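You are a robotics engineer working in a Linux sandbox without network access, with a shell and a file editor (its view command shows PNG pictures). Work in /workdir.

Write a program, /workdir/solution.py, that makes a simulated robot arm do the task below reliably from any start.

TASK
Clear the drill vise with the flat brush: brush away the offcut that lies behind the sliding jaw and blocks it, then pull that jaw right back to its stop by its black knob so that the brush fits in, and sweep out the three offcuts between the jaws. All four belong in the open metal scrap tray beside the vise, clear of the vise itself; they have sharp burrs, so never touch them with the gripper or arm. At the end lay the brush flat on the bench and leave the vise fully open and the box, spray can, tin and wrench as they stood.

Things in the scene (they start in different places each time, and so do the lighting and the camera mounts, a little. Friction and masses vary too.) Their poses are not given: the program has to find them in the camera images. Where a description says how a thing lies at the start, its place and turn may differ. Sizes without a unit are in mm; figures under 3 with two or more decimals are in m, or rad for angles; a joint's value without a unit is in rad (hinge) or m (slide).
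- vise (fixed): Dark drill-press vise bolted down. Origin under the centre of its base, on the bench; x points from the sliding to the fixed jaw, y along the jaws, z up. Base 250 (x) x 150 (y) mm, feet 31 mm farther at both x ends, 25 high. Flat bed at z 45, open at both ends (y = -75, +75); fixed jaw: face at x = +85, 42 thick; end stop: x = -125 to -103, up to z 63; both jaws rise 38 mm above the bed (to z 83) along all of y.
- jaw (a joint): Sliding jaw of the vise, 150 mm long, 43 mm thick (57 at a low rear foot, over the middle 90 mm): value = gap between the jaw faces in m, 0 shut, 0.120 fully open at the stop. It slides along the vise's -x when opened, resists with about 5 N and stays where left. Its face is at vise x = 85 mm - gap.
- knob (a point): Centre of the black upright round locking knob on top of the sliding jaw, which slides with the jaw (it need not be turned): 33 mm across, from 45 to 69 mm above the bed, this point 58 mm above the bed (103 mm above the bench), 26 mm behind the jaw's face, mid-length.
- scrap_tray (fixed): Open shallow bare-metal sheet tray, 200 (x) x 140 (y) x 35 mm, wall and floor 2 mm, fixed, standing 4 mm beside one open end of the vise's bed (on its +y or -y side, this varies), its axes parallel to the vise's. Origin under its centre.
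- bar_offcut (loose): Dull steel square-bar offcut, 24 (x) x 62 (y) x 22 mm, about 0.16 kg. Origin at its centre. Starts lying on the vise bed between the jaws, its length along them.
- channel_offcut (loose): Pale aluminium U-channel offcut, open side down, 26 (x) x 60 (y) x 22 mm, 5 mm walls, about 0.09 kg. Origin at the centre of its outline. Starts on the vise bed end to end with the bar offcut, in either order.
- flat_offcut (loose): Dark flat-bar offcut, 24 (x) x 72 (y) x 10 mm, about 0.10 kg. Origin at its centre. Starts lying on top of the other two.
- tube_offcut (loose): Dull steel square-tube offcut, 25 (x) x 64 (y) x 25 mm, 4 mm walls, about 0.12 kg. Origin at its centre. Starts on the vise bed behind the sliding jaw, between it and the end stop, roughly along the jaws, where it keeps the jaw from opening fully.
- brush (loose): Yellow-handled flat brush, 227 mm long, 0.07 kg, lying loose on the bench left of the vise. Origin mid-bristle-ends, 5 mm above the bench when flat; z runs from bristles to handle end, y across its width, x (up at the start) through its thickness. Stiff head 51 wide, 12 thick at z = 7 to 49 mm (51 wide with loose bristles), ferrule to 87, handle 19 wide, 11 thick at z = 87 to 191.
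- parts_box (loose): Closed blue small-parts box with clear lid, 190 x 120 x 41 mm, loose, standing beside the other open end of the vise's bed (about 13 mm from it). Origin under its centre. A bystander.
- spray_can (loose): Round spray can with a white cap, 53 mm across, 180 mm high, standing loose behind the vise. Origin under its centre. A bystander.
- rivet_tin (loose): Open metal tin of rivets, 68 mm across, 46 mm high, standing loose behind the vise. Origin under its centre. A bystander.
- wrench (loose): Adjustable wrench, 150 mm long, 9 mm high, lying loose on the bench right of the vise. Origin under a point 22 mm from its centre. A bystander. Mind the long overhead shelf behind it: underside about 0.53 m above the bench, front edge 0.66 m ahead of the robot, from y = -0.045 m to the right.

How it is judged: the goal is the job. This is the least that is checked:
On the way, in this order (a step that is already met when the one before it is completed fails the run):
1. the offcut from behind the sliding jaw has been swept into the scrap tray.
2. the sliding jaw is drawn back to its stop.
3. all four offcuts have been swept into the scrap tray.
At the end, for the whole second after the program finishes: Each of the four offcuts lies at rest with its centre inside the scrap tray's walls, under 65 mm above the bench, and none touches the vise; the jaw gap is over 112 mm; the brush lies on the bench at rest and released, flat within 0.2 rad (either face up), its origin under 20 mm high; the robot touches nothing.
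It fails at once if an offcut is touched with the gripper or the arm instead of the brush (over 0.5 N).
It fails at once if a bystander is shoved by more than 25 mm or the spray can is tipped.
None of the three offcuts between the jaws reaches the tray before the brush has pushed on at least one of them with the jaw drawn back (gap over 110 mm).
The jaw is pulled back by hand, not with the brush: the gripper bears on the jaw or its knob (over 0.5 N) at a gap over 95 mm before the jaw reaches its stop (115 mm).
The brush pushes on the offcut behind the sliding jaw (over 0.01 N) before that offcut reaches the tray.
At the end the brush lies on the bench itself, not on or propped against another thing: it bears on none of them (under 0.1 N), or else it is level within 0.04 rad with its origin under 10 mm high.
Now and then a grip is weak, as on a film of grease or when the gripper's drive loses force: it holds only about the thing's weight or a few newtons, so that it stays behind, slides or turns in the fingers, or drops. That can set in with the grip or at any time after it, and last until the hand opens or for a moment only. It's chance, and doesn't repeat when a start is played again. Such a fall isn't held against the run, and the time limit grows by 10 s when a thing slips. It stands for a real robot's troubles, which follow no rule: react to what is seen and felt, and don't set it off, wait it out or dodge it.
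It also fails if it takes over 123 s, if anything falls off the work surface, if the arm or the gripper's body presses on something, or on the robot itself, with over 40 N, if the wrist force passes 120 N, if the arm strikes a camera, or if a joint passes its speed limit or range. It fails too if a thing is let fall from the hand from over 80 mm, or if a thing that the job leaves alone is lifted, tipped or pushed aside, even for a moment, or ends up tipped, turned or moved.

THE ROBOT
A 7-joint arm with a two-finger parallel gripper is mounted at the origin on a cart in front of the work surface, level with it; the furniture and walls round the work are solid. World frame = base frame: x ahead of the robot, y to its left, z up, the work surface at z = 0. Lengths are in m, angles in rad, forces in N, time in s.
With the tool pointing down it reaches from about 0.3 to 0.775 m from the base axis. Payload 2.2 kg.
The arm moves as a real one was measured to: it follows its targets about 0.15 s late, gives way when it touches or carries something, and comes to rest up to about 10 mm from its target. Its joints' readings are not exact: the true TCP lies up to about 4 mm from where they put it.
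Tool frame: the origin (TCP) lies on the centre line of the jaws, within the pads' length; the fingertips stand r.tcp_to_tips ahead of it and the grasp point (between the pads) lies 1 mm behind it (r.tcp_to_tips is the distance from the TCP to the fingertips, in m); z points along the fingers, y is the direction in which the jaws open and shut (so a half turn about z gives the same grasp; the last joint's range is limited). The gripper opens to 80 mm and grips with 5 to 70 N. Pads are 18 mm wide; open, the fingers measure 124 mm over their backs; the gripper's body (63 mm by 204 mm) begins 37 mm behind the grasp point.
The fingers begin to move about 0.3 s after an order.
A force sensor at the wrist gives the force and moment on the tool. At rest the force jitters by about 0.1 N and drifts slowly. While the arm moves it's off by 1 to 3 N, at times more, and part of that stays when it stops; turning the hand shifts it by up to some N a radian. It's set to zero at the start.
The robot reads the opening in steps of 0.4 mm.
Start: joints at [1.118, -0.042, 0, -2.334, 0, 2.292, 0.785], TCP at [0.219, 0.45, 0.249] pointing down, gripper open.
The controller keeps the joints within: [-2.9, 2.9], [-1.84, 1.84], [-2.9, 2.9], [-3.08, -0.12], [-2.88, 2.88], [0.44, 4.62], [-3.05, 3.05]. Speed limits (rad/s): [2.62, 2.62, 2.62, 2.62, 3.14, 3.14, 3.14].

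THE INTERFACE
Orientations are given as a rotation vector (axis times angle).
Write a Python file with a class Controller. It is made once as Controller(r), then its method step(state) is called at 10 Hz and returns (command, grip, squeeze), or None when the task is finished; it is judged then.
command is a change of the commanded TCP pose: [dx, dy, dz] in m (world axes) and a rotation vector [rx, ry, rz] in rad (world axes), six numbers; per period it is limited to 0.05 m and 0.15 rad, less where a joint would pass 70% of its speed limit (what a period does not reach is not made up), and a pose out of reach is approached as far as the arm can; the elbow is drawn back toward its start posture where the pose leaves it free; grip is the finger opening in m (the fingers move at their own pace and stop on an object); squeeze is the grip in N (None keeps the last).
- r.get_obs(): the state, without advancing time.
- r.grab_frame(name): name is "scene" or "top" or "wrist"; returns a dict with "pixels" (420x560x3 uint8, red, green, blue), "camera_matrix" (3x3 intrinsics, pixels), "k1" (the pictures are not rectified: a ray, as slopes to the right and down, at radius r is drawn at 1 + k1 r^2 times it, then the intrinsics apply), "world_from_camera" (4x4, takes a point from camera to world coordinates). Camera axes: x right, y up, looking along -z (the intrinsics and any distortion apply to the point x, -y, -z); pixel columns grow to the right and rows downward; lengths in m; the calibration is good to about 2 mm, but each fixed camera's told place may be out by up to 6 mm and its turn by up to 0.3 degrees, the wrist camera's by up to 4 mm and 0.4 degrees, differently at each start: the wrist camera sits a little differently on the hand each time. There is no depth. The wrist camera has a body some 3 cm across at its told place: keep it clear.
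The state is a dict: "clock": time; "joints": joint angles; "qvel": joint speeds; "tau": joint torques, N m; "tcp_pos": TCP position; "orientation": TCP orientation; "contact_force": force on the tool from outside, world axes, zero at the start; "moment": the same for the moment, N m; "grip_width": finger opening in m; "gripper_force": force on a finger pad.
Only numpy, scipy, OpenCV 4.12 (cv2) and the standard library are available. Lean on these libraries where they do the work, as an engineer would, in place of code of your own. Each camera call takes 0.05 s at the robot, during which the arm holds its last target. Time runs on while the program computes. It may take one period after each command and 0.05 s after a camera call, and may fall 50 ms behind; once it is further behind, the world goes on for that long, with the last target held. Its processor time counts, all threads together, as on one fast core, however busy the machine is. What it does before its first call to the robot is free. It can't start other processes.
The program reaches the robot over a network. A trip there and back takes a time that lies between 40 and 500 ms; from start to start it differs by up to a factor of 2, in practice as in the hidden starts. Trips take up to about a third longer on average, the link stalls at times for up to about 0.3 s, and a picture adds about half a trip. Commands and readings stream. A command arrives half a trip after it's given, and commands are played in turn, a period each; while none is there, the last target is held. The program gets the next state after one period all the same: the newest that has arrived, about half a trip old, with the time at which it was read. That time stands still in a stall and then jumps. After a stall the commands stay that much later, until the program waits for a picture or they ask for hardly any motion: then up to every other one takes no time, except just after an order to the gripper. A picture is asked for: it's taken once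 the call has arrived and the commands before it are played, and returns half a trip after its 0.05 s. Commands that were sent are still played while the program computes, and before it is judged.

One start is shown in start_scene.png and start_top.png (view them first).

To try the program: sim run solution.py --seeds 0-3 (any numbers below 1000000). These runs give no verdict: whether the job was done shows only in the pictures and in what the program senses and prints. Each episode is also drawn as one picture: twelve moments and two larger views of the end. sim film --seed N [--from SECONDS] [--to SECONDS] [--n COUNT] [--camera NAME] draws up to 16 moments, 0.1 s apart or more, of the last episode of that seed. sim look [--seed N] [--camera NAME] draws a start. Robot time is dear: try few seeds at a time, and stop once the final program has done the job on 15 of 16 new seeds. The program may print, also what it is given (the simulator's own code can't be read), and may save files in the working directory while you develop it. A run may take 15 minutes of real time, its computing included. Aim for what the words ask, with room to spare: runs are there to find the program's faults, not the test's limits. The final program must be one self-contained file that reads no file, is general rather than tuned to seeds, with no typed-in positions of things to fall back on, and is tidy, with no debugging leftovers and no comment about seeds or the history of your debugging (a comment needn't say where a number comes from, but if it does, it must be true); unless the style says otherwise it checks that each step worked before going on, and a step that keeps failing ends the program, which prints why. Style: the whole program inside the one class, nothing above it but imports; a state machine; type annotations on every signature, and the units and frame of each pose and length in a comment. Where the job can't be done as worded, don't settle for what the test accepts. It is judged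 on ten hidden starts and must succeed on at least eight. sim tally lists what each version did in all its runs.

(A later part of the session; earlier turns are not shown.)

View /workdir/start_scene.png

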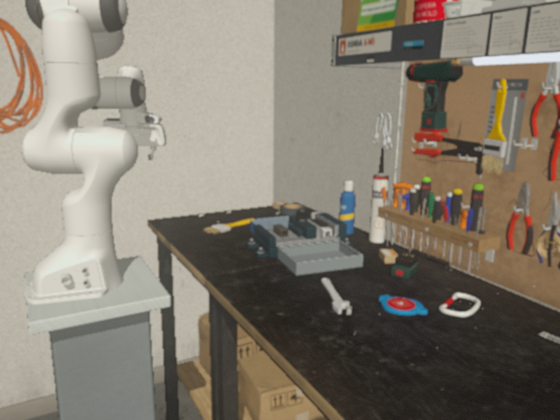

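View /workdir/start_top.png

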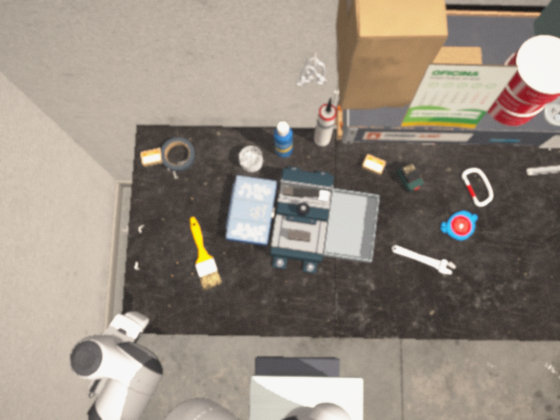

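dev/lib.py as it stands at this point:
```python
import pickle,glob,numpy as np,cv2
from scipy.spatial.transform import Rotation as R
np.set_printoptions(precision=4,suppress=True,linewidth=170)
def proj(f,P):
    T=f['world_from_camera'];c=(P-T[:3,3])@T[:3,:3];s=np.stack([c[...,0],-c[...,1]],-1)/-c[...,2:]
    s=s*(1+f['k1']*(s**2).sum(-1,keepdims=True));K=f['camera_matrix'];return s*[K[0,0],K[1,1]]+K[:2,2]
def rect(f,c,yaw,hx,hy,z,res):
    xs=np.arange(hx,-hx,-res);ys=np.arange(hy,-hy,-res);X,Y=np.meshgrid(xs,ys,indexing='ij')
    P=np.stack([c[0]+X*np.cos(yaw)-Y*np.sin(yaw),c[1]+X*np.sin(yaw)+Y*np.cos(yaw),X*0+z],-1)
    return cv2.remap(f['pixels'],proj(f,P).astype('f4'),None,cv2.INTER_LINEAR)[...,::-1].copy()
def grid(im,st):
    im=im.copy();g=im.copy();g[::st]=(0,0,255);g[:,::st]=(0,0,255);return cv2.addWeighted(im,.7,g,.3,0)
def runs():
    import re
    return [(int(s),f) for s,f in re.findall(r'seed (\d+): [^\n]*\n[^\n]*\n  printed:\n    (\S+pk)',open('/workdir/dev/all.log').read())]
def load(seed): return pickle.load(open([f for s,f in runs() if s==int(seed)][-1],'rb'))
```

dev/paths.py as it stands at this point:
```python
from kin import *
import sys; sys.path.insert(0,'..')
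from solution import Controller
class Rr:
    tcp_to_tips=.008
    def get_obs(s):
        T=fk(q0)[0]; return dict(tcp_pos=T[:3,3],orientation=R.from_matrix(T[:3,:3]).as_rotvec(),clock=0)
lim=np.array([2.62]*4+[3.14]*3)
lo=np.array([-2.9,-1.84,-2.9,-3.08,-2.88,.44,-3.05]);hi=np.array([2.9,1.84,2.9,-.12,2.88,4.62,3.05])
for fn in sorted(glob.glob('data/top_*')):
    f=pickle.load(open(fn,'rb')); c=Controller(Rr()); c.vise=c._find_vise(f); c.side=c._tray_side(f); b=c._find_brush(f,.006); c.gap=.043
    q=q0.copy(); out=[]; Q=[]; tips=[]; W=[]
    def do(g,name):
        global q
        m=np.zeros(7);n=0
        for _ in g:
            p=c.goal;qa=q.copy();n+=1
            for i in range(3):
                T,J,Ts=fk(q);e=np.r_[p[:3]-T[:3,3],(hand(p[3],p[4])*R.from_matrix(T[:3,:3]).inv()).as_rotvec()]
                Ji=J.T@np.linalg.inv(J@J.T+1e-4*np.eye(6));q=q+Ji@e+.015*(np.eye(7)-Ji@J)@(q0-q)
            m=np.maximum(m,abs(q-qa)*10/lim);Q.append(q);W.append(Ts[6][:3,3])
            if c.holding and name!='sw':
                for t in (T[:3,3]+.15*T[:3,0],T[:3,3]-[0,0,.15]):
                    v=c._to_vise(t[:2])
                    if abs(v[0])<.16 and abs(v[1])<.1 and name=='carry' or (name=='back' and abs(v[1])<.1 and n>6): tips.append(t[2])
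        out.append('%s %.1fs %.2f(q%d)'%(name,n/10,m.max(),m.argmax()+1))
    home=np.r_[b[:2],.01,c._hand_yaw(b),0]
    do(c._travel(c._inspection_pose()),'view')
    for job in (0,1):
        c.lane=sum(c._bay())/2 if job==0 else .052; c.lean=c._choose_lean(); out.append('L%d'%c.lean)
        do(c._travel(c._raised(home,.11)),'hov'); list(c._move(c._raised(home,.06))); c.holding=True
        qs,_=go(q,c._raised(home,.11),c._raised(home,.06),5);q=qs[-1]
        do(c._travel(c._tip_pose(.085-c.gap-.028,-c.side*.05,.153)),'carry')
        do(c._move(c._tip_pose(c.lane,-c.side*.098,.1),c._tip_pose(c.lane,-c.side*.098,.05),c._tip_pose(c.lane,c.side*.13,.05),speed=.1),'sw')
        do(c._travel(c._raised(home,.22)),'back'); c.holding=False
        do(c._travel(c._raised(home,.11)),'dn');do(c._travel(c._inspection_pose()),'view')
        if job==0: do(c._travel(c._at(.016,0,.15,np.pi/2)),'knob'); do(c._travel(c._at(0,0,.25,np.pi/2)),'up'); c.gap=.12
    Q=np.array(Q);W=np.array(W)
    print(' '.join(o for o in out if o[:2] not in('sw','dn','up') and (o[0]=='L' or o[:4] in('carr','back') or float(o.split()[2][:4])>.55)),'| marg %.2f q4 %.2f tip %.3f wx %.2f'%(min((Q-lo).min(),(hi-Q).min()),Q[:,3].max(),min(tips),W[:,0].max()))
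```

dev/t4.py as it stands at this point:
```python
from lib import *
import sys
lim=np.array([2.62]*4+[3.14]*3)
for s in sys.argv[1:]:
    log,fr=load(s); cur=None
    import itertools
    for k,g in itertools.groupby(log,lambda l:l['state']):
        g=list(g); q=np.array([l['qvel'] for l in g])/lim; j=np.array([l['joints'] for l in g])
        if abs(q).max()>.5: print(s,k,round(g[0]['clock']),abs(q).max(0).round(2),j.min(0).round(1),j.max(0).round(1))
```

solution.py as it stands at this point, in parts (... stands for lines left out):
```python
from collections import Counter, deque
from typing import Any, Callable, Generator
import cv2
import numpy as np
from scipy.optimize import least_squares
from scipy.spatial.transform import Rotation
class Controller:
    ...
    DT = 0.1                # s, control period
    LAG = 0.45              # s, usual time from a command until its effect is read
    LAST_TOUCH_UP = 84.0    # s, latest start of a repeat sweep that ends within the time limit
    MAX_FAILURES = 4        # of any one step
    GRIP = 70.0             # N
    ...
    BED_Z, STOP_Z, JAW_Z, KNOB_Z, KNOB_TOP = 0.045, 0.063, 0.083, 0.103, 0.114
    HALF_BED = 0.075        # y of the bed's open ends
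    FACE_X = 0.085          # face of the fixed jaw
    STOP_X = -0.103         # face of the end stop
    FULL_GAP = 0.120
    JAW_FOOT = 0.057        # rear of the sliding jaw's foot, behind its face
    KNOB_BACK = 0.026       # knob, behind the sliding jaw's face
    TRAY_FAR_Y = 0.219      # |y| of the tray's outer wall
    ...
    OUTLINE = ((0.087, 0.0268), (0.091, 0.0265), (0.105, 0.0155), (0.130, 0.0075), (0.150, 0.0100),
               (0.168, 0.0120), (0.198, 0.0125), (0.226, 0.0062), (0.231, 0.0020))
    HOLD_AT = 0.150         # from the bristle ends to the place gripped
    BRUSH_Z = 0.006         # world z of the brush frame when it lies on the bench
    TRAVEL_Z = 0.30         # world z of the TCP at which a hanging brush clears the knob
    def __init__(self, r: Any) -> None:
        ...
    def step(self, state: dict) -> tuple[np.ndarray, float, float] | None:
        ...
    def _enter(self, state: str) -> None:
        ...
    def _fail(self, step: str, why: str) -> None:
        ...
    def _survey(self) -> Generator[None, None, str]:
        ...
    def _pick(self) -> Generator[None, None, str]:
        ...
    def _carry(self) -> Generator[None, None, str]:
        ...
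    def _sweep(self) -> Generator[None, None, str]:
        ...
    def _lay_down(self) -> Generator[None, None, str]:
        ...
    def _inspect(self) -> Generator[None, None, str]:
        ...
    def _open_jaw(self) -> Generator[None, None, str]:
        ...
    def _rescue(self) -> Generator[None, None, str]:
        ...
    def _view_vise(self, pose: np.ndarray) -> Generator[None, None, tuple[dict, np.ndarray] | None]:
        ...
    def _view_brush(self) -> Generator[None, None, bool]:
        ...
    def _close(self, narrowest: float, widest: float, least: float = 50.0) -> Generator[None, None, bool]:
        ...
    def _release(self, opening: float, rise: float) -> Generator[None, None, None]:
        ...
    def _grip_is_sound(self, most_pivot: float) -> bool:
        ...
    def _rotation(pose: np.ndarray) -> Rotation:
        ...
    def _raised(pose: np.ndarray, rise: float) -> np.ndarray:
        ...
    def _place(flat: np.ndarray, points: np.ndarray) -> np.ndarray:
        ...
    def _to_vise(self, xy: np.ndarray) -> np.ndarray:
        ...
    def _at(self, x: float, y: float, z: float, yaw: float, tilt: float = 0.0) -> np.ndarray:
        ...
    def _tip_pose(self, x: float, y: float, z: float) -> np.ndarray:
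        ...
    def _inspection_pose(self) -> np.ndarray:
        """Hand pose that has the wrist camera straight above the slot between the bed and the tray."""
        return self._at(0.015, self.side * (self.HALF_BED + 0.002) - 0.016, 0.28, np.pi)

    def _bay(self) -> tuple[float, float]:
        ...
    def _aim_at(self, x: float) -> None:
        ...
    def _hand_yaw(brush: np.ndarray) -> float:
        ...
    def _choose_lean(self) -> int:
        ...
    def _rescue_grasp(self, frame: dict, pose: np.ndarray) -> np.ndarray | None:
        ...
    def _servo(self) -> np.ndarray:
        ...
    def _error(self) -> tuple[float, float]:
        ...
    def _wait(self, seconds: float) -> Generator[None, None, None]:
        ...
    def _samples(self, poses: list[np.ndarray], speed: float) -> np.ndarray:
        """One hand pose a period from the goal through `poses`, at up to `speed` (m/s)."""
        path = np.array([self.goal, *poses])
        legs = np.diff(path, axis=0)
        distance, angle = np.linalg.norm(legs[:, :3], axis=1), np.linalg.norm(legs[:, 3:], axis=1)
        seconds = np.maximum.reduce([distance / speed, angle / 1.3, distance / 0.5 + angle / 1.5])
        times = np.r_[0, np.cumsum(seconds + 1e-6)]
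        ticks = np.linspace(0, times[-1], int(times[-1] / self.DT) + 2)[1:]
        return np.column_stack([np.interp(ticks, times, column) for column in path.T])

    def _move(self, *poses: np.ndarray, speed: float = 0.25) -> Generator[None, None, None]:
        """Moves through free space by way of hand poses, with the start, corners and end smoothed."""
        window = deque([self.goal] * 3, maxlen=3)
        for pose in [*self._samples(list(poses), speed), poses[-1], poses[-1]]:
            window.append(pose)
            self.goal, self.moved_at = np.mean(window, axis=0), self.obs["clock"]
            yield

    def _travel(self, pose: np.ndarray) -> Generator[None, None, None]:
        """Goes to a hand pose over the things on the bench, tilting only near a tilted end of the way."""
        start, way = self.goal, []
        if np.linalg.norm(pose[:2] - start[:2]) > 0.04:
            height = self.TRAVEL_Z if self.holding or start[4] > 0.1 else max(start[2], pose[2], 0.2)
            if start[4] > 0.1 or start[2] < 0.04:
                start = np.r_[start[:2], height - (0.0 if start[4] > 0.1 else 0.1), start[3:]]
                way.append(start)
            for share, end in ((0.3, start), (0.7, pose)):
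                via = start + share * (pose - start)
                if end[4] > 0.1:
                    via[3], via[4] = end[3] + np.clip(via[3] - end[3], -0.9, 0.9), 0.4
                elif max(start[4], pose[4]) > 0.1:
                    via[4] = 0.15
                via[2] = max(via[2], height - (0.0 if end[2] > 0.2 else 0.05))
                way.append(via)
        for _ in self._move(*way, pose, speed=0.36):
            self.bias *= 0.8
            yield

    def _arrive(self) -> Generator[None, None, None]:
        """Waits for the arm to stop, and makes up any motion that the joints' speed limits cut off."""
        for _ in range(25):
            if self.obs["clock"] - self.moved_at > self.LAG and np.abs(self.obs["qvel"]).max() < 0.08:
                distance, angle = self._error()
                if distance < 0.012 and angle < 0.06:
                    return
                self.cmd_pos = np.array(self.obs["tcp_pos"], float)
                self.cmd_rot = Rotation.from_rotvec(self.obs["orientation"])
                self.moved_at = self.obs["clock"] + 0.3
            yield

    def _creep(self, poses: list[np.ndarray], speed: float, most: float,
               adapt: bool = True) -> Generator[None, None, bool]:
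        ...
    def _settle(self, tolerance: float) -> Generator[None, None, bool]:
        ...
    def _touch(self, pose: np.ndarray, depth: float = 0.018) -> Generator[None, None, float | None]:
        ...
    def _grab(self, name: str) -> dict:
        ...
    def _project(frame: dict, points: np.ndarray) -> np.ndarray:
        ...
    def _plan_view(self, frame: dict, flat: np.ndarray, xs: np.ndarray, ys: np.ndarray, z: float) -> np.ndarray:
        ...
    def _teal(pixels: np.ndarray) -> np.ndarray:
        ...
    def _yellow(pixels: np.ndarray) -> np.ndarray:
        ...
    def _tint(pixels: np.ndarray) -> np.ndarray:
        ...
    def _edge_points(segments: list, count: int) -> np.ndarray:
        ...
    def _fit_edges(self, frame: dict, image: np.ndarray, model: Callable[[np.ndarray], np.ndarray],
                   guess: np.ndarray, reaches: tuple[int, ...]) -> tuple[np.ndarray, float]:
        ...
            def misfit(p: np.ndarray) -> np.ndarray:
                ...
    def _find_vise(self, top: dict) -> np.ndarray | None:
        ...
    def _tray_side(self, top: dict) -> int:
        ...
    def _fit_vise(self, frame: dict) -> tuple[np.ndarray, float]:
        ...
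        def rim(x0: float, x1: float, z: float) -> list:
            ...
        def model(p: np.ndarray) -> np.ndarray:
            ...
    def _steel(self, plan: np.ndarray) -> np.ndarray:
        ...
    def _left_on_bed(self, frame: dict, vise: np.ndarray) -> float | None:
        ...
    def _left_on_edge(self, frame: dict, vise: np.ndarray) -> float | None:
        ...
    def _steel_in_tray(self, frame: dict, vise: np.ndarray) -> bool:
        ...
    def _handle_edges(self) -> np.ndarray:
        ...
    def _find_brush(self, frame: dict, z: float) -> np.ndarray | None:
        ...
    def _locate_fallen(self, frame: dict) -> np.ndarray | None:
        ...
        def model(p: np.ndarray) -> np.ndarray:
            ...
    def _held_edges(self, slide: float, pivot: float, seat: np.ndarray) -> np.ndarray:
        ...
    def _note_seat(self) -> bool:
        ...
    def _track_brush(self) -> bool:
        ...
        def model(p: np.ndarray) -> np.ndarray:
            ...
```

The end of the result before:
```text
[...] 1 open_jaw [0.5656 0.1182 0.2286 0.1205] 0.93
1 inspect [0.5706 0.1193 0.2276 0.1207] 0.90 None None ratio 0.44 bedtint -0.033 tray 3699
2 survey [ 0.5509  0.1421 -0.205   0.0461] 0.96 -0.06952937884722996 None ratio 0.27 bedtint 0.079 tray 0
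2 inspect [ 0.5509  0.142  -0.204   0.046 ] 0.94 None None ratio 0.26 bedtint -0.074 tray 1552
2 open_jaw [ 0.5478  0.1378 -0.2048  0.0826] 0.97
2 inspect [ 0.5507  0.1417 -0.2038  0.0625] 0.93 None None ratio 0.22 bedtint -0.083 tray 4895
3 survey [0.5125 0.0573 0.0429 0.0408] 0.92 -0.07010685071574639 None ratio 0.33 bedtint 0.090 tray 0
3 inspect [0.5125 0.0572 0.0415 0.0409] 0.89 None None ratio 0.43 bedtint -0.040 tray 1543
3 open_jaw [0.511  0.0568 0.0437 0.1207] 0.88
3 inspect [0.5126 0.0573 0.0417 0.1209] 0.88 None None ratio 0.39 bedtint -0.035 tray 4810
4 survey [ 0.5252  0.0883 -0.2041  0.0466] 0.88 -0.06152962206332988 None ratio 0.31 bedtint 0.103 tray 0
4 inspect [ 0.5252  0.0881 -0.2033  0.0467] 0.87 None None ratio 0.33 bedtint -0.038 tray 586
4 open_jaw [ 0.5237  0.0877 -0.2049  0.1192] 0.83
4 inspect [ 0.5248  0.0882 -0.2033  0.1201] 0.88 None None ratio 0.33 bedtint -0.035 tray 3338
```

```bash
cd /workdir/dev; cat > t6.py <<'E'
from lib import *
fr=pickle.load(open(sorted(glob.glob('data/probe*'))[1],'rb'))[1]
top,sc=fr[0][1],fr[1][1]
ims=[]
for f,box in ((top,(250,60,560,240)),(sc,(290,10,560,330))):
    im=cv2.resize(f['pixels'][...,::-1],None,fx=3,fy=3,interpolation=cv2.INTER_CUBIC)
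    def line(a,b,c):
        p=(proj(f,np.array([a,b],float))*3+1).astype(int); cv2.line(im,tuple(p[0]),tuple(p[1]),c,1)
    line((.66,-.045,.53),(.66,-.6,.53),(0,0,255));line((.66,-.045,.53),(.9,-.045,.53),(0,0,255))
    line((.83,-.03,0),(.83,-.03,.3),(0,255,0))
    for x in (.8,.85): line((x,-.1,.15),(x,-.5,.15),(255,255,0)); line((x,-.1,0),(x,-.5,0),(255,0,255))
    ims.append(im[box[1]*3:box[3]*3,box[0]*3:box[2]*3])
o=np.zeros((960,930+810,3),'u1');o[:540,:930]=ims[0];o[:,930:]=ims[1];cv2.imwrite('/tmp/s.png',o)
E
python3 t6.py
```

View /tmp/s.png

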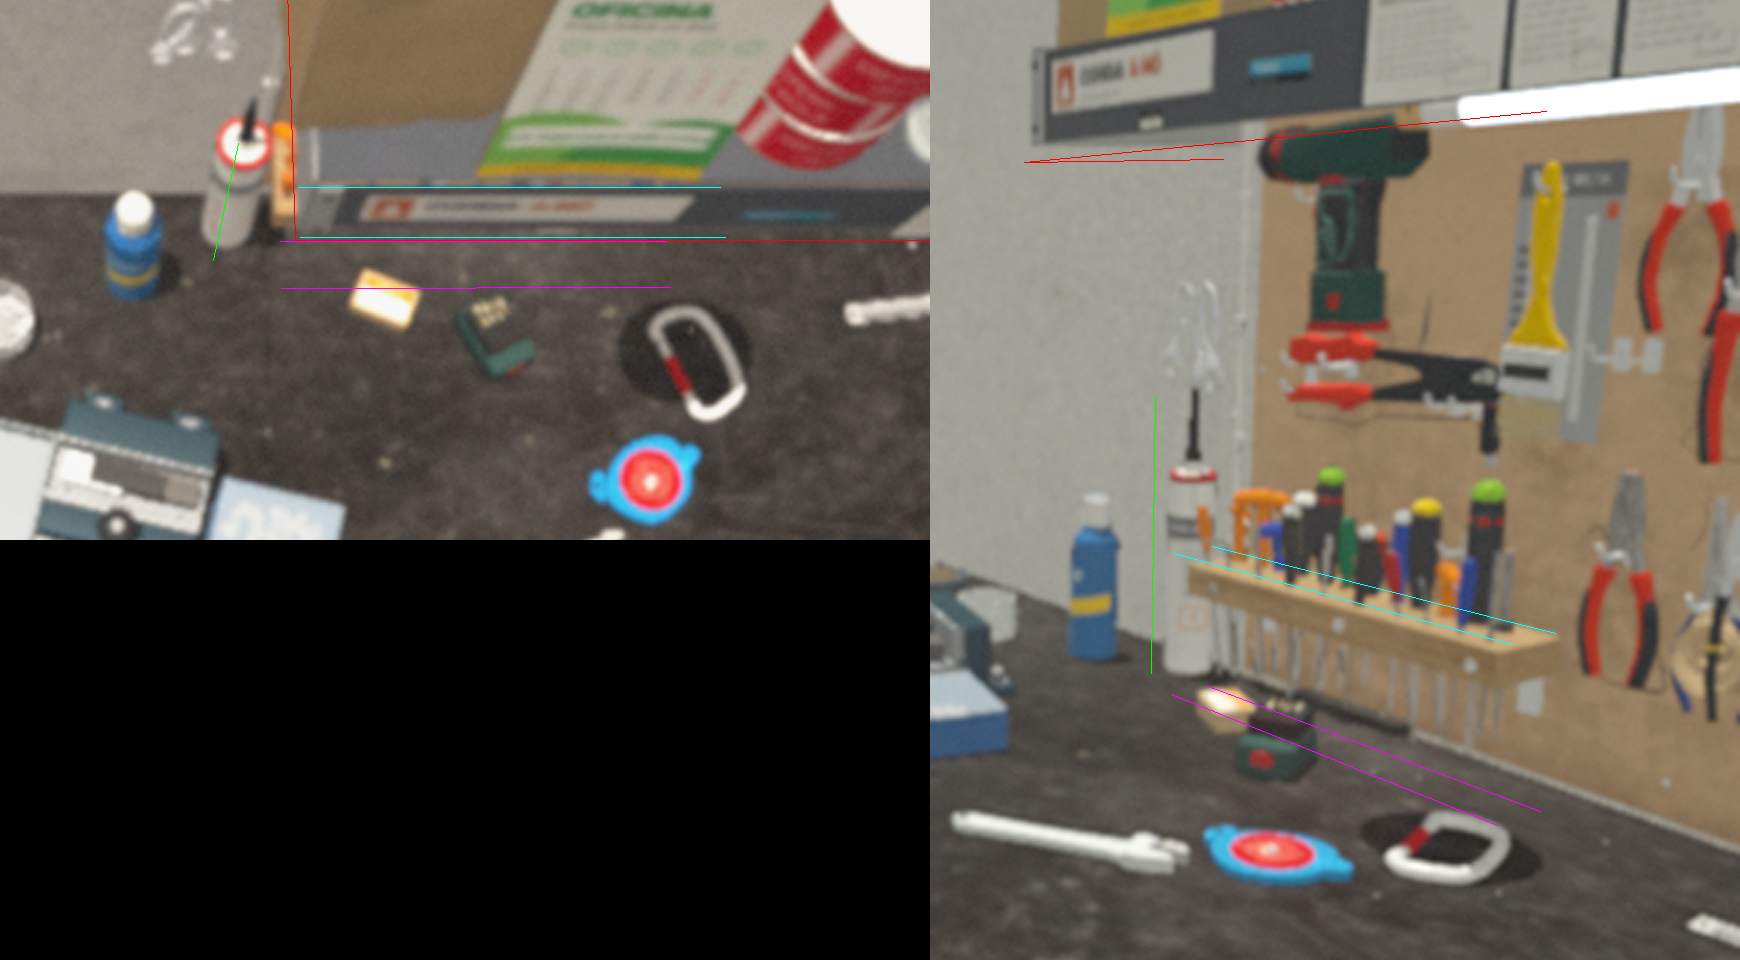

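```bash
cd /workdir; python3 - <<'E'
s=open('solution.py').read()
a=s.index('    def _travel(');b=s.index('    def _arrive(')
s=s[:a]+'''    def _travel(self, pose: np.ndarray) -> Generator[None, None, None]:
        """Goes to a hand pose over the things on the bench."""
        start, way = self.goal, []
        if np.linalg.norm(pose[:2] - start[:2]) > 0.04:
            from_sweep, to_sweep = start[4] > 0.5, pose[4] > 0.5
            height = self.TRAVEL_Z if self.holding or from_sweep else max(start[2], pose[2], 0.2)   # m, world
            if from_sweep or start[2] < 0.12 and self._to_vise(start[:2])[1] < 0.3 or start[2] < 0.04:
                start = np.r_[start[:2], height - (0.0 if from_sweep else 0.06), start[3:]]
                way.append(start)
            for share, end in ((0.3, start), (0.7, pose)):
                via = start + share * (pose - start)
                via[2] = max(via[2], height - (0.0 if end[2] > 0.2 else 0.05))
                if end[4] > 0.5:
                    # Most of the turn is made with the fingers nearly down, and away from the shelf.
                    via[0], via[1] = min(via[0], 0.52), max(via[1], 0.16)
                    via[3], via[4] = end[3] + np.clip(via[3] - end[3], -0.9, 0.9), 0.4
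                elif from_sweep or to_sweep:
                    via[4] = 0.15
                way.append(via)
        for _ in self._move(*way, pose, speed=0.36):
            self.bias *= 0.8
            yield

'''+s[b:]
s=s.replace('''        """Hand pose that has the wrist camera straight above the slot between the bed and the tray."""
        return self._at(0.015, self.side * (self.HALF_BED + 0.002) - 0.016, 0.28, np.pi)''','''        """Hand pose with the camera over the slot between bed and tray, the wrist leant away from the shelf."""
        return self._at(-0.012, self.side * (self.HALF_BED + 0.002) - 0.016, 0.28, np.pi, 0.15)''')
s=s.replace("distance / 0.5 + angle / 1.5","distance / 0.6 + angle / 1.65")
s=s.replace("if from_sweep or start[2] < 0.12 and self._to_vise(start[:2])[1] < 0.3 or start[2] < 0.04:","if from_sweep or self.holding and self.state != \"carry\":")
open('solution.py','w').write(s)
s=open('dev/paths.py').read()
s=s.replace("for fn in sorted(glob.glob('data/top_*')):","""import itertools
def bd(p,lo,hi): return np.linalg.norm(np.maximum(np.maximum(np.array(lo)-p,p-np.array(hi)),0))
def clear(T,Ts):
    z=T[:3,2];o=Ts[6][:3,3];w=Ts[5][:3,3];e=Ts[3][:3,3];ax=Ts[5][:3,2]
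    S=[(o-z*.05,.055),(o,.055),(o+z*.08,.05),(w,.07),(w+ax*.06,.06),(w-ax*.06,.06)]+[(w+(e-w)*u,.09) for u in(.3,.6,1)]+[(T[:3,3]+T[:3,1]*y+z*k,.036) for y in(-.075,.075) for k in(-.065,-.105)]
    return [min(bd(p,*B)-r for p,r in S) for B in (((.66,-2,.53),(2,-.045,1)),((.81,-2,0),(2,-.1,.26)),((.838,-.067,0),(.9,-.013,.31)))]
for vx,vy,vyaw,side,b in itertools.product((.46,.625),(.04,.17),(-.25,0,.25),(1,-1),((.5,.44,3.6),(.39,.24,.9))):""")
s=s.replace("f=pickle.load(open(fn,'rb')); c=Controller(Rr()); c.vise=c._find_vise(f); c.side=c._tray_side(f); b=c._find_brush(f,.006); c.gap=.043","c=Controller(Rr()); c.vise=np.array([vx,vy,vyaw]);c.side=side;b=np.array(b);c.gap=.043;CL=[]")
s=s.replace("Q.append(q);","Q.append(q);CL.append(clear(T,Ts)+[name]);").replace("        m=np.zeros(7);n=0","        m=np.zeros(7);n=0;c.state=name")
s=s[:s.index("    print(' '.join")]+"""    k=min(CL,key=lambda x:x[0])
    print(vx,vy,vyaw,side,b[2],[o for o in out if o[0]=='L'],'v',max(float(o.split()[2][:4]) for o in out if o[0]!='L'),'marg %.2f q4 %.2f tip %.3f'%(min((Q-lo).min(),(hi-Q).min()),Q[:,3].max(),min(tips)),np.array([x[:3] for x in CL]).min(0).round(3),k[3])
"""
open('dev/paths2.py','w').write(s)
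E
cd dev; python3 paths2.py
```

```text
0.46 0.04 -0.25 1 3.6 ['L1', 'L1'] v 0.48 marg 0.57 q4 -1.33 tip 0.150 [0.163 0.211 0.216] up
0.46 0.04 -0.25 1 0.9 ['L1', 'L1'] v 0.46 marg 0.53 q4 -1.33 tip 0.142 [0.163 0.211 0.216] up
0.46 0.04 -0.25 -1 3.6 ['L1', 'L1'] v 0.57 marg 0.39 q4 -1.47 tip 0.150 [0.162 0.211 0.216] knob
0.46 0.04 -0.25 -1 0.9 ['L1', 'L1'] v 0.44 marg 0.39 q4 -1.47 tip 0.146 [0.162 0.211 0.216] knob
0.46 0.04 0 1 3.6 ['L1', 'L1'] v 0.49 marg 0.53 q4 -1.66 tip 0.151 [0.163 0.211 0.216] up
0.46 0.04 0 1 0.9 ['L1', 'L1'] v 0.45 marg 0.53 q4 -1.66 tip 0.150 [0.163 0.211 0.216] up
0.46 0.04 0 -1 3.6 ['L1', 'L1'] v 0.73 marg 0.42 q4 -1.70 tip 0.150 [0.159 0.199 0.215] knob
0.46 0.04 0 -1 0.9 ['L1', 'L1'] v 0.45 marg 0.42 q4 -1.75 tip 0.150 [0.159 0.199 0.215] knob
0.46 0.04 0.25 1 3.6 ['L1', 'L1'] v 0.5 marg 0.48 q4 -1.70 tip 0.149 [0.163 0.223 0.216] up
0.46 0.04 0.25 1 0.9 ['L1', 'L1'] v 0.47 marg 0.48 q4 -1.95 tip 0.150 [0.163 0.223 0.216] up
0.46 0.04 0.25 -1 3.6 ['L1', 'L1'] v 0.96 marg 0.41 q4 -1.70 tip 0.150 [0.154 0.201 0.204] knob
0.46 0.04 0.25 -1 0.9 ['L1', 'L1'] v 0.46 marg 0.45 q4 -2.01 tip 0.150 [0.154 0.201 0.204] knob
0.46 0.17 -0.25 1 3.6 ['L-1', 'L-1'] v 0.48 marg 0.31 q4 -1.46 tip 0.129 [0.091 0.243 0.249] carry
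0.46 0.17 -0.25 1 0.9 ['L-1', 'L-1'] v 0.51 marg 0.31 q4 -1.99 tip -0.073 [0.108 0.243 0.249] carry
0.46 0.17 -0.25 -1 3.6 ['L-1', 'L-1'] v 0.56 marg 0.35 q4 -1.70 tip 0.150 [0.061 0.238 0.237] back
0.46 0.17 -0.25 -1 0.9 ['L-1', 'L-1'] v 0.56 marg 0.35 q4 -2.09 tip -0.077 [0.093 0.243 0.249] back
0.46 0.17 0 1 3.6 ['L1', 'L1'] v 0.52 marg 0.53 q4 -1.12 tip 0.131 [0.238 0.289 0.256] up
0.46 0.17 0 1 0.9 ['L1', 'L1'] v 0.48 marg 0.53 q4 -1.12 tip -0.069 [0.236 0.289 0.256] up
0.46 0.17 0 -1 3.6 ['L1', 'L1'] v 0.47 marg 0.51 q4 -1.30 tip 0.150 [0.221 0.267 0.241] view
0.46 0.17 0 -1 0.9 ['L1', 'L1'] v 0.54 marg 0.51 q4 -1.30 tip -0.075 [0.221 0.267 0.241] view
0.46 0.17 0.25 1 3.6 ['L1', 'L1'] v 0.55 marg 0.63 q4 -1.52 tip 0.129 [0.238 0.311 0.271] up
0.46 0.17 0.25 1 0.9 ['L1', 'L1'] v 0.49 marg 0.54 q4 -1.52 tip -0.069 [0.236 0.311 0.271] up
0.46 0.17 0.25 -1 3.6 ['L1', 'L1'] v 0.49 marg 0.54 q4 -1.62 tip 0.150 [0.196 0.282 0.247] view
0.46 0.17 0.25 -1 0.9 ['L1', 'L1'] v 0.53 marg 0.54 q4 -1.62 tip -0.075 [0.196 0.282 0.247] view
0.625 0.04 -0.25 1 3.6 ['L-1', 'L-1'] v 0.47 marg 0.73 q4 -1.53 tip 0.147 [0.    0.051 0.057] carry
0.625 0.04 -0.25 1 0.9 ['L-1', 'L-1'] v 0.49 marg 0.54 q4 -1.62 tip 0.130 [0.008 0.051 0.057] carry
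0.625 0.04 -0.25 -1 3.6 ['L-1', 'L-1'] v 0.57 marg 0.62 q4 -1.58 tip 0.150 [-0.004  0.051  0.057] back
0.625 0.04 -0.25 -1 0.9 ['L-1', 'L-1'] v 0.57 marg 0.54 q4 -1.58 tip 0.117 [0.004 0.051 0.057] back
0.625 0.04 0 1 3.6 ['L-1', 'L-1'] v 0.49 marg 0.69 q4 -1.22 tip 0.150 [-0.015  0.022  0.05 ] carry
0.625 0.04 0 1 0.9 ['L-1', 'L-1'] v 0.51 marg 0.54 q4 -1.22 tip 0.150 [-0.012  0.022  0.05 ] carry
0.625 0.04 0 -1 3.6 ['L1', 'L-1'] v 0.58 marg 0.47 q4 -1.11 tip 0.150 [-0.02   0.022  0.05 ] back
0.625 0.04 0 -1 0.9 ['L1', 'L-1'] v 0.58 marg 0.47 q4 -1.11 tip 0.150 [-0.021  0.022  0.05 ] back
0.625 0.04 0.25 1 3.6 ['L1', 'L1'] v 0.53 marg 0.51 q4 -1.39 tip 0.151 [0.039 0.113 0.061] up
0.625 0.04 0.25 1 0.9 ['L1', 'L1'] v 0.55 marg 0.51 q4 -1.39 tip 0.151 [0.039 0.113 0.061] up
0.625 0.04 0.25 -1 3.6 ['L1', 'L1'] v 0.57 marg 0.18 q4 -1.45 tip 0.150 [0.    0.082 0.041] knob
0.625 0.04 0.25 -1 0.9 ['L1', 'L1'] v 0.57 marg 0.18 q4 -1.46 tip 0.150 [0.    0.082 0.041] knob
0.625 0.17 -0.25 1 3.6 ['L-1', 'L-1'] v 0.45 marg 0.75 q4 -1.34 tip 0.118 [0.024 0.084 0.089] carry
0.625 0.17 -0.25 1 0.9 ['L-1', 'L-1'] v 0.47 marg 0.54 q4 -1.58 tip 0.080 [0.015 0.084 0.089] carry
0.625 0.17 -0.25 -1 3.6 ['L-1', 'L-1'] v 0.5 marg 0.71 q4 -1.53 tip 0.142 [0.001 0.083 0.089] back
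0.625 0.17 -0.25 -1 0.9 ['L-1', 'L-1'] v 0.51 marg 0.54 q4 -1.65 tip 0.080 [0.007 0.083 0.089] back
0.625 0.17 0 1 3.6 ['L-1', 'L-1'] v 0.46 marg 0.75 q4 -1.33 tip 0.130 [0.019 0.053 0.05 ] carry
0.625 0.17 0 1 0.9 ['L-1', 'L-1'] v 0.47 marg 0.54 q4 -1.46 tip 0.080 [0.001 0.053 0.05 ] carry
0.625 0.17 0 -1 3.6 ['L-1', 'L-1'] v 0.51 marg 0.72 q4 -1.41 tip 0.150 [-0.012  0.032  0.05 ] back
0.625 0.17 0 -1 0.9 ['L-1', 'L-1'] v 0.52 marg 0.54 q4 -1.41 tip 0.080 [-0.013  0.032  0.05 ] back
0.625 0.17 0.25 1 3.6 ['L-1', 'L-1'] v 0.48 marg 0.68 q4 -0.96 tip 0.136 [ 0.014 -0.009  0.008] carry
0.625 0.17 0.25 1 0.9 ['L-1', 'L-1'] v 0.48 marg 0.54 q4 -0.96 tip 0.065 [ 0.004 -0.009  0.008] carry
0.625 0.17 0.25 -1 3.6 ['L1', 'L1'] v 0.5 marg 0.45 q4 -0.89 tip 0.150 [0.073 0.175 0.132] view
0.625 0.17 0.25 -1 0.9 ['L1', 'L1'] v 0.51 marg 0.45 q4 -0.89 tip 0.106 [0.073 0.175 0.132] view
```

```bash
cd /workdir; python3 - <<'E'
s=open('solution.py').read()
a=s.index('    def _travel(');b=s.index('    def _arrive(')
s=s[:a]+'''    def _gateway(self, upright: np.ndarray, other: np.ndarray) -> list[np.ndarray]:
        """Hand poses, from `upright` on, by which the hand is untilted while it is well short of the shelf."""
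        near = np.r_[min(upright[0], 0.54), upright[1], self.TRAVEL_Z, upright[3], upright[4] - 0.15]
        far = upright + 0.35 * (other - upright)
        yaw = upright[3] + np.clip(far[3] - upright[3], -0.9, 0.9)
        return [near, np.r_[min(far[0], 0.50), max(far[1], 0.16), self.TRAVEL_Z, yaw, 0.4]]

    def _travel(self, pose: np.ndarray) -> Generator[None, None, None]:
        """Goes to a hand pose over the things on the bench."""
        start, way = self.goal, []
        if start[4] > 0.5:
            way = [np.r_[start[:2], self.TRAVEL_Z - 0.02, start[3:]], *self._gateway(start, pose)]
        elif np.linalg.norm(pose[:2] - start[:2]) > 0.04:
            if self.holding:
                way = [np.r_[start[:2], self.TRAVEL_Z - 0.1, start[3:]]]
            if pose[4] > 0.5:
                way += self._gateway(pose, start)[::-1]
            else:
                for share in (0.25, 0.75):
                    way.append(start + share * (pose - start))
                    way[-1][2] = max(way[-1][2], self.TRAVEL_Z if self.holding else 0.18)
        for _ in self._move(*way, pose, speed=0.36):
            self.bias *= 0.8
            yield

'''+s[b:]
open('solution.py','w').write(s)
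E
cd dev; python3 paths2.py | awk 'NR<13 && NR%2 || NR>24'; python3 paths.py | head -8
```

```text
0.46 0.04 -0.25 1 3.6 ['L1', 'L1'] v 0.48 marg 0.57 q4 -1.33 tip 0.149 [0.163 0.211 0.216] up
0.46 0.04 -0.25 -1 3.6 ['L1', 'L1'] v 0.7 marg 0.38 q4 -1.47 tip 0.149 [0.163 0.211 0.216] up
0.46 0.04 0 1 3.6 ['L1', 'L1'] v 0.49 marg 0.52 q4 -1.66 tip 0.150 [0.163 0.211 0.216] up
0.46 0.04 0 -1 3.6 ['L1', 'L1'] v 0.92 marg 0.40 q4 -1.70 tip 0.150 [0.163 0.199 0.215] up
0.46 0.04 0.25 1 3.6 ['L1', 'L1'] v 0.52 marg 0.47 q4 -1.70 tip 0.150 [0.163 0.223 0.216] up
0.46 0.04 0.25 -1 3.6 ['L1', 'L1'] v 1.35 marg -0.12 q4 -1.66 tip 0.149 [0.162 0.201 0.204] knob
0.625 0.04 -0.25 1 3.6 ['L-1', 'L-1'] v 0.5 marg 0.72 q4 -1.62 tip 0.145 [0.035 0.051 0.057] carry
0.625 0.04 -0.25 1 0.9 ['L-1', 'L-1'] v 0.5 marg 0.54 q4 -1.62 tip 0.146 [0.035 0.051 0.057] carry
0.625 0.04 -0.25 -1 3.6 ['L-1', 'L-1'] v 0.56 marg 0.60 q4 -1.58 tip 0.148 [0.032 0.051 0.057] back
0.625 0.04 -0.25 -1 0.9 ['L-1', 'L-1'] v 0.56 marg 0.54 q4 -1.58 tip 0.127 [0.033 0.051 0.057] back
0.625 0.04 0 1 3.6 ['L-1', 'L-1'] v 0.53 marg 0.68 q4 -1.22 tip 0.150 [0.005 0.022 0.05 ] carry
0.625 0.04 0 1 0.9 ['L-1', 'L-1'] v 0.52 marg 0.54 q4 -1.22 tip 0.150 [0.008 0.022 0.05 ] carry
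0.625 0.04 0 -1 3.6 ['L1', 'L-1'] v 0.61 marg 0.47 q4 -1.11 tip 0.150 [0.003 0.022 0.05 ] back
0.625 0.04 0 -1 0.9 ['L1', 'L-1'] v 0.59 marg 0.47 q4 -1.11 tip 0.150 [0.006 0.022 0.05 ] back
0.625 0.04 0.25 1 3.6 ['L1', 'L1'] v 0.53 marg 0.52 q4 -1.39 tip 0.150 [0.039 0.113 0.061] up
0.625 0.04 0.25 1 0.9 ['L1', 'L1'] v 0.53 marg 0.52 q4 -1.39 tip 0.150 [0.039 0.113 0.061] up
0.625 0.04 0.25 -1 3.6 ['L1', 'L1'] v 0.56 marg 0.18 q4 -1.45 tip 0.146 [0.003 0.082 0.041] knob
0.625 0.04 0.25 -1 0.9 ['L1', 'L1'] v 0.56 marg 0.18 q4 -1.46 tip 0.145 [0.003 0.082 0.041] knob
0.625 0.17 -0.25 1 3.6 ['L-1', 'L-1'] v 0.5 marg 0.75 q4 -1.51 tip 0.116 [0.06  0.084 0.089] carry
0.625 0.17 -0.25 1 0.9 ['L-1', 'L-1'] v 0.51 marg 0.54 q4 -1.58 tip 0.080 [0.044 0.084 0.089] carry
0.625 0.17 -0.25 -1 3.6 ['L-1', 'L-1'] v 0.5 marg 0.69 q4 -1.62 tip 0.116 [0.039 0.083 0.089] back
0.625 0.17 -0.25 -1 0.9 ['L-1', 'L-1'] v 0.5 marg 0.54 q4 -1.65 tip 0.080 [0.037 0.083 0.089] back
0.625 0.17 0 1 3.6 ['L-1', 'L-1'] v 0.52 marg 0.75 q4 -1.46 tip 0.132 [0.038 0.053 0.05 ] carry
0.625 0.17 0 1 0.9 ['L-1', 'L-1'] v 0.51 marg 0.54 q4 -1.46 tip 0.080 [0.021 0.053 0.05 ] carry
0.625 0.17 0 -1 3.6 ['L-1', 'L-1'] v 0.55 marg 0.70 q4 -1.41 tip 0.126 [0.013 0.032 0.05 ] back
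0.625 0.17 0 -1 0.9 ['L-1', 'L-1'] v 0.53 marg 0.54 q4 -1.41 tip 0.080 [0.012 0.032 0.05 ] back
0.625 0.17 0.25 1 3.6 ['L-1', 'L-1'] v 0.61 marg 0.68 q4 -0.96 tip 0.144 [ 0.034 -0.009  0.008] carry
0.625 0.17 0.25 1 0.9 ['L-1', 'L-1'] v 0.61 marg 0.54 q4 -0.96 tip 0.110 [ 0.013 -0.009  0.008] carry
0.625 0.17 0.25 -1 3.6 ['L1', 'L1'] v 0.51 marg 0.46 q4 -0.89 tip 0.132 [0.073 0.175 0.132] view
0.625 0.17 0.25 -1 0.9 ['L1', 'L1'] v 0.5 marg 0.46 q4 -0.89 tip 0.100 [0.073 0.175 0.132] view
L1 carry 2.6s 0.40(q7) back 2.7s 0.38(q7) L-1 carry 4.7s 0.41(q7) back 4.7s 0.41(q7) | marg 0.56 q4 -1.47 tip 0.134 wx 0.58
L1 carry 2.7s 0.40(q7) back 2.8s 0.40(q7) L1 carry 2.7s 0.40(q7) back 2.8s 0.35(q7) | marg 0.50 q4 -1.42 tip 0.131 wx 0.53
view 2.3s 0.58(q7) L-1 carry 5.1s 0.41(q7) back 5.0s 0.40(q7) L-1 carry 5.0s 0.40(q7) back 5.2s 0.40(q7) | marg 0.59 q4 -1.63 tip 0.143 wx 0.62
view 2.6s 0.61(q7) L1 carry 2.5s 0.41(q7) back 2.6s 0.44(q7) L1 carry 2.5s 0.43(q7) back 2.7s 0.48(q2) | marg 0.40 q4 -1.67 tip 0.149 wx 0.57
L-1 carry 5.4s 0.40(q7) back 5.2s 0.43(q5) L-1 carry 5.4s 0.40(q7) back 5.4s 0.43(q4) | marg 0.71 q4 -1.57 tip 0.139 wx 0.60
L1 carry 2.8s 0.42(q7) back 2.9s 0.42(q7) L-1 carry 5.0s 0.42(q7) back 4.9s 0.41(q7) | marg 0.53 q4 -1.51 tip 0.128 wx 0.58
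L1 carry 3.1s 0.42(q7) back 2.7s 0.48(q7) L-1 carry 5.1s 0.40(q7) back 5.1s 0.41(q7) | marg 0.72 q4 -1.46 tip 0.146 wx 0.62
L1 carry 2.4s 0.46(q4) back 2.0s 0.36(q4) L-1 carry 3.0s 0.37(q2) back 3.1s 0.51(q4) | marg 0.55 q4 -1.12 tip 0.146 wx 0.70
```

```bash
cd /workdir; python3 - <<'E'
s=open('solution.py').read()
s=s.replace("np.r_[min(upright[0], 0.54), upright[1]","np.r_[np.clip(upright[0], 0.48, 0.53), upright[1]").replace("np.r_[min(far[0], 0.50), max(far[1], 0.16)","np.r_[0.50, max(far[1], 0.16)")
open('solution.py','w').write(s)
s=open('dev/paths2.py').read()
s+="    if max(float(o.split()[2][:4]) for o in out if o[0]!='L')>.62: print('   ',[o for o in out if o[0]!='L' and float(o.split()[2][:4])>.62],Q.min(0).round(2),Q.max(0).round(2))\n"
open('dev/paths2.py','w').write(s)
E
cd dev; python3 paths2.py | grep -B1 '^  '
```

```text
0.46 0.04 -0.25 -1 3.6 ['L1', 'L1'] v 0.7 marg 0.38 q4 -1.47 tip 0.149 [0.163 0.211 0.216] up
    ['hov 1.7s 0.70(q5)'] [ 0.35 -0.61 -1.13 -2.7  -1.02  1.04 -2.3 ] [ 1.53  0.9   0.25 -1.47  0.36  2.57  0.74]
--
0.46 0.04 0 -1 3.6 ['L1', 'L1'] v 0.92 marg 0.40 q4 -1.70 tip 0.150 [0.163 0.199 0.215] up
    ['hov 1.7s 0.92(q5)'] [ 0.36 -0.58 -1.33 -2.68 -1.26  1.17 -2.4 ] [ 1.7   0.74  0.24 -1.7   0.41  2.57  0.74]
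--
0.46 0.04 0.25 -1 3.6 ['L1', 'L1'] v 1.35 marg -0.12 q4 -1.66 tip 0.149 [0.162 0.201 0.204] knob
    ['hov 1.7s 1.35(q1)'] [ 0.36 -1.19 -2.09 -2.65 -1.54  1.3  -2.65] [ 3.02  0.69  0.23 -1.66  0.1   2.57  0.74]
```

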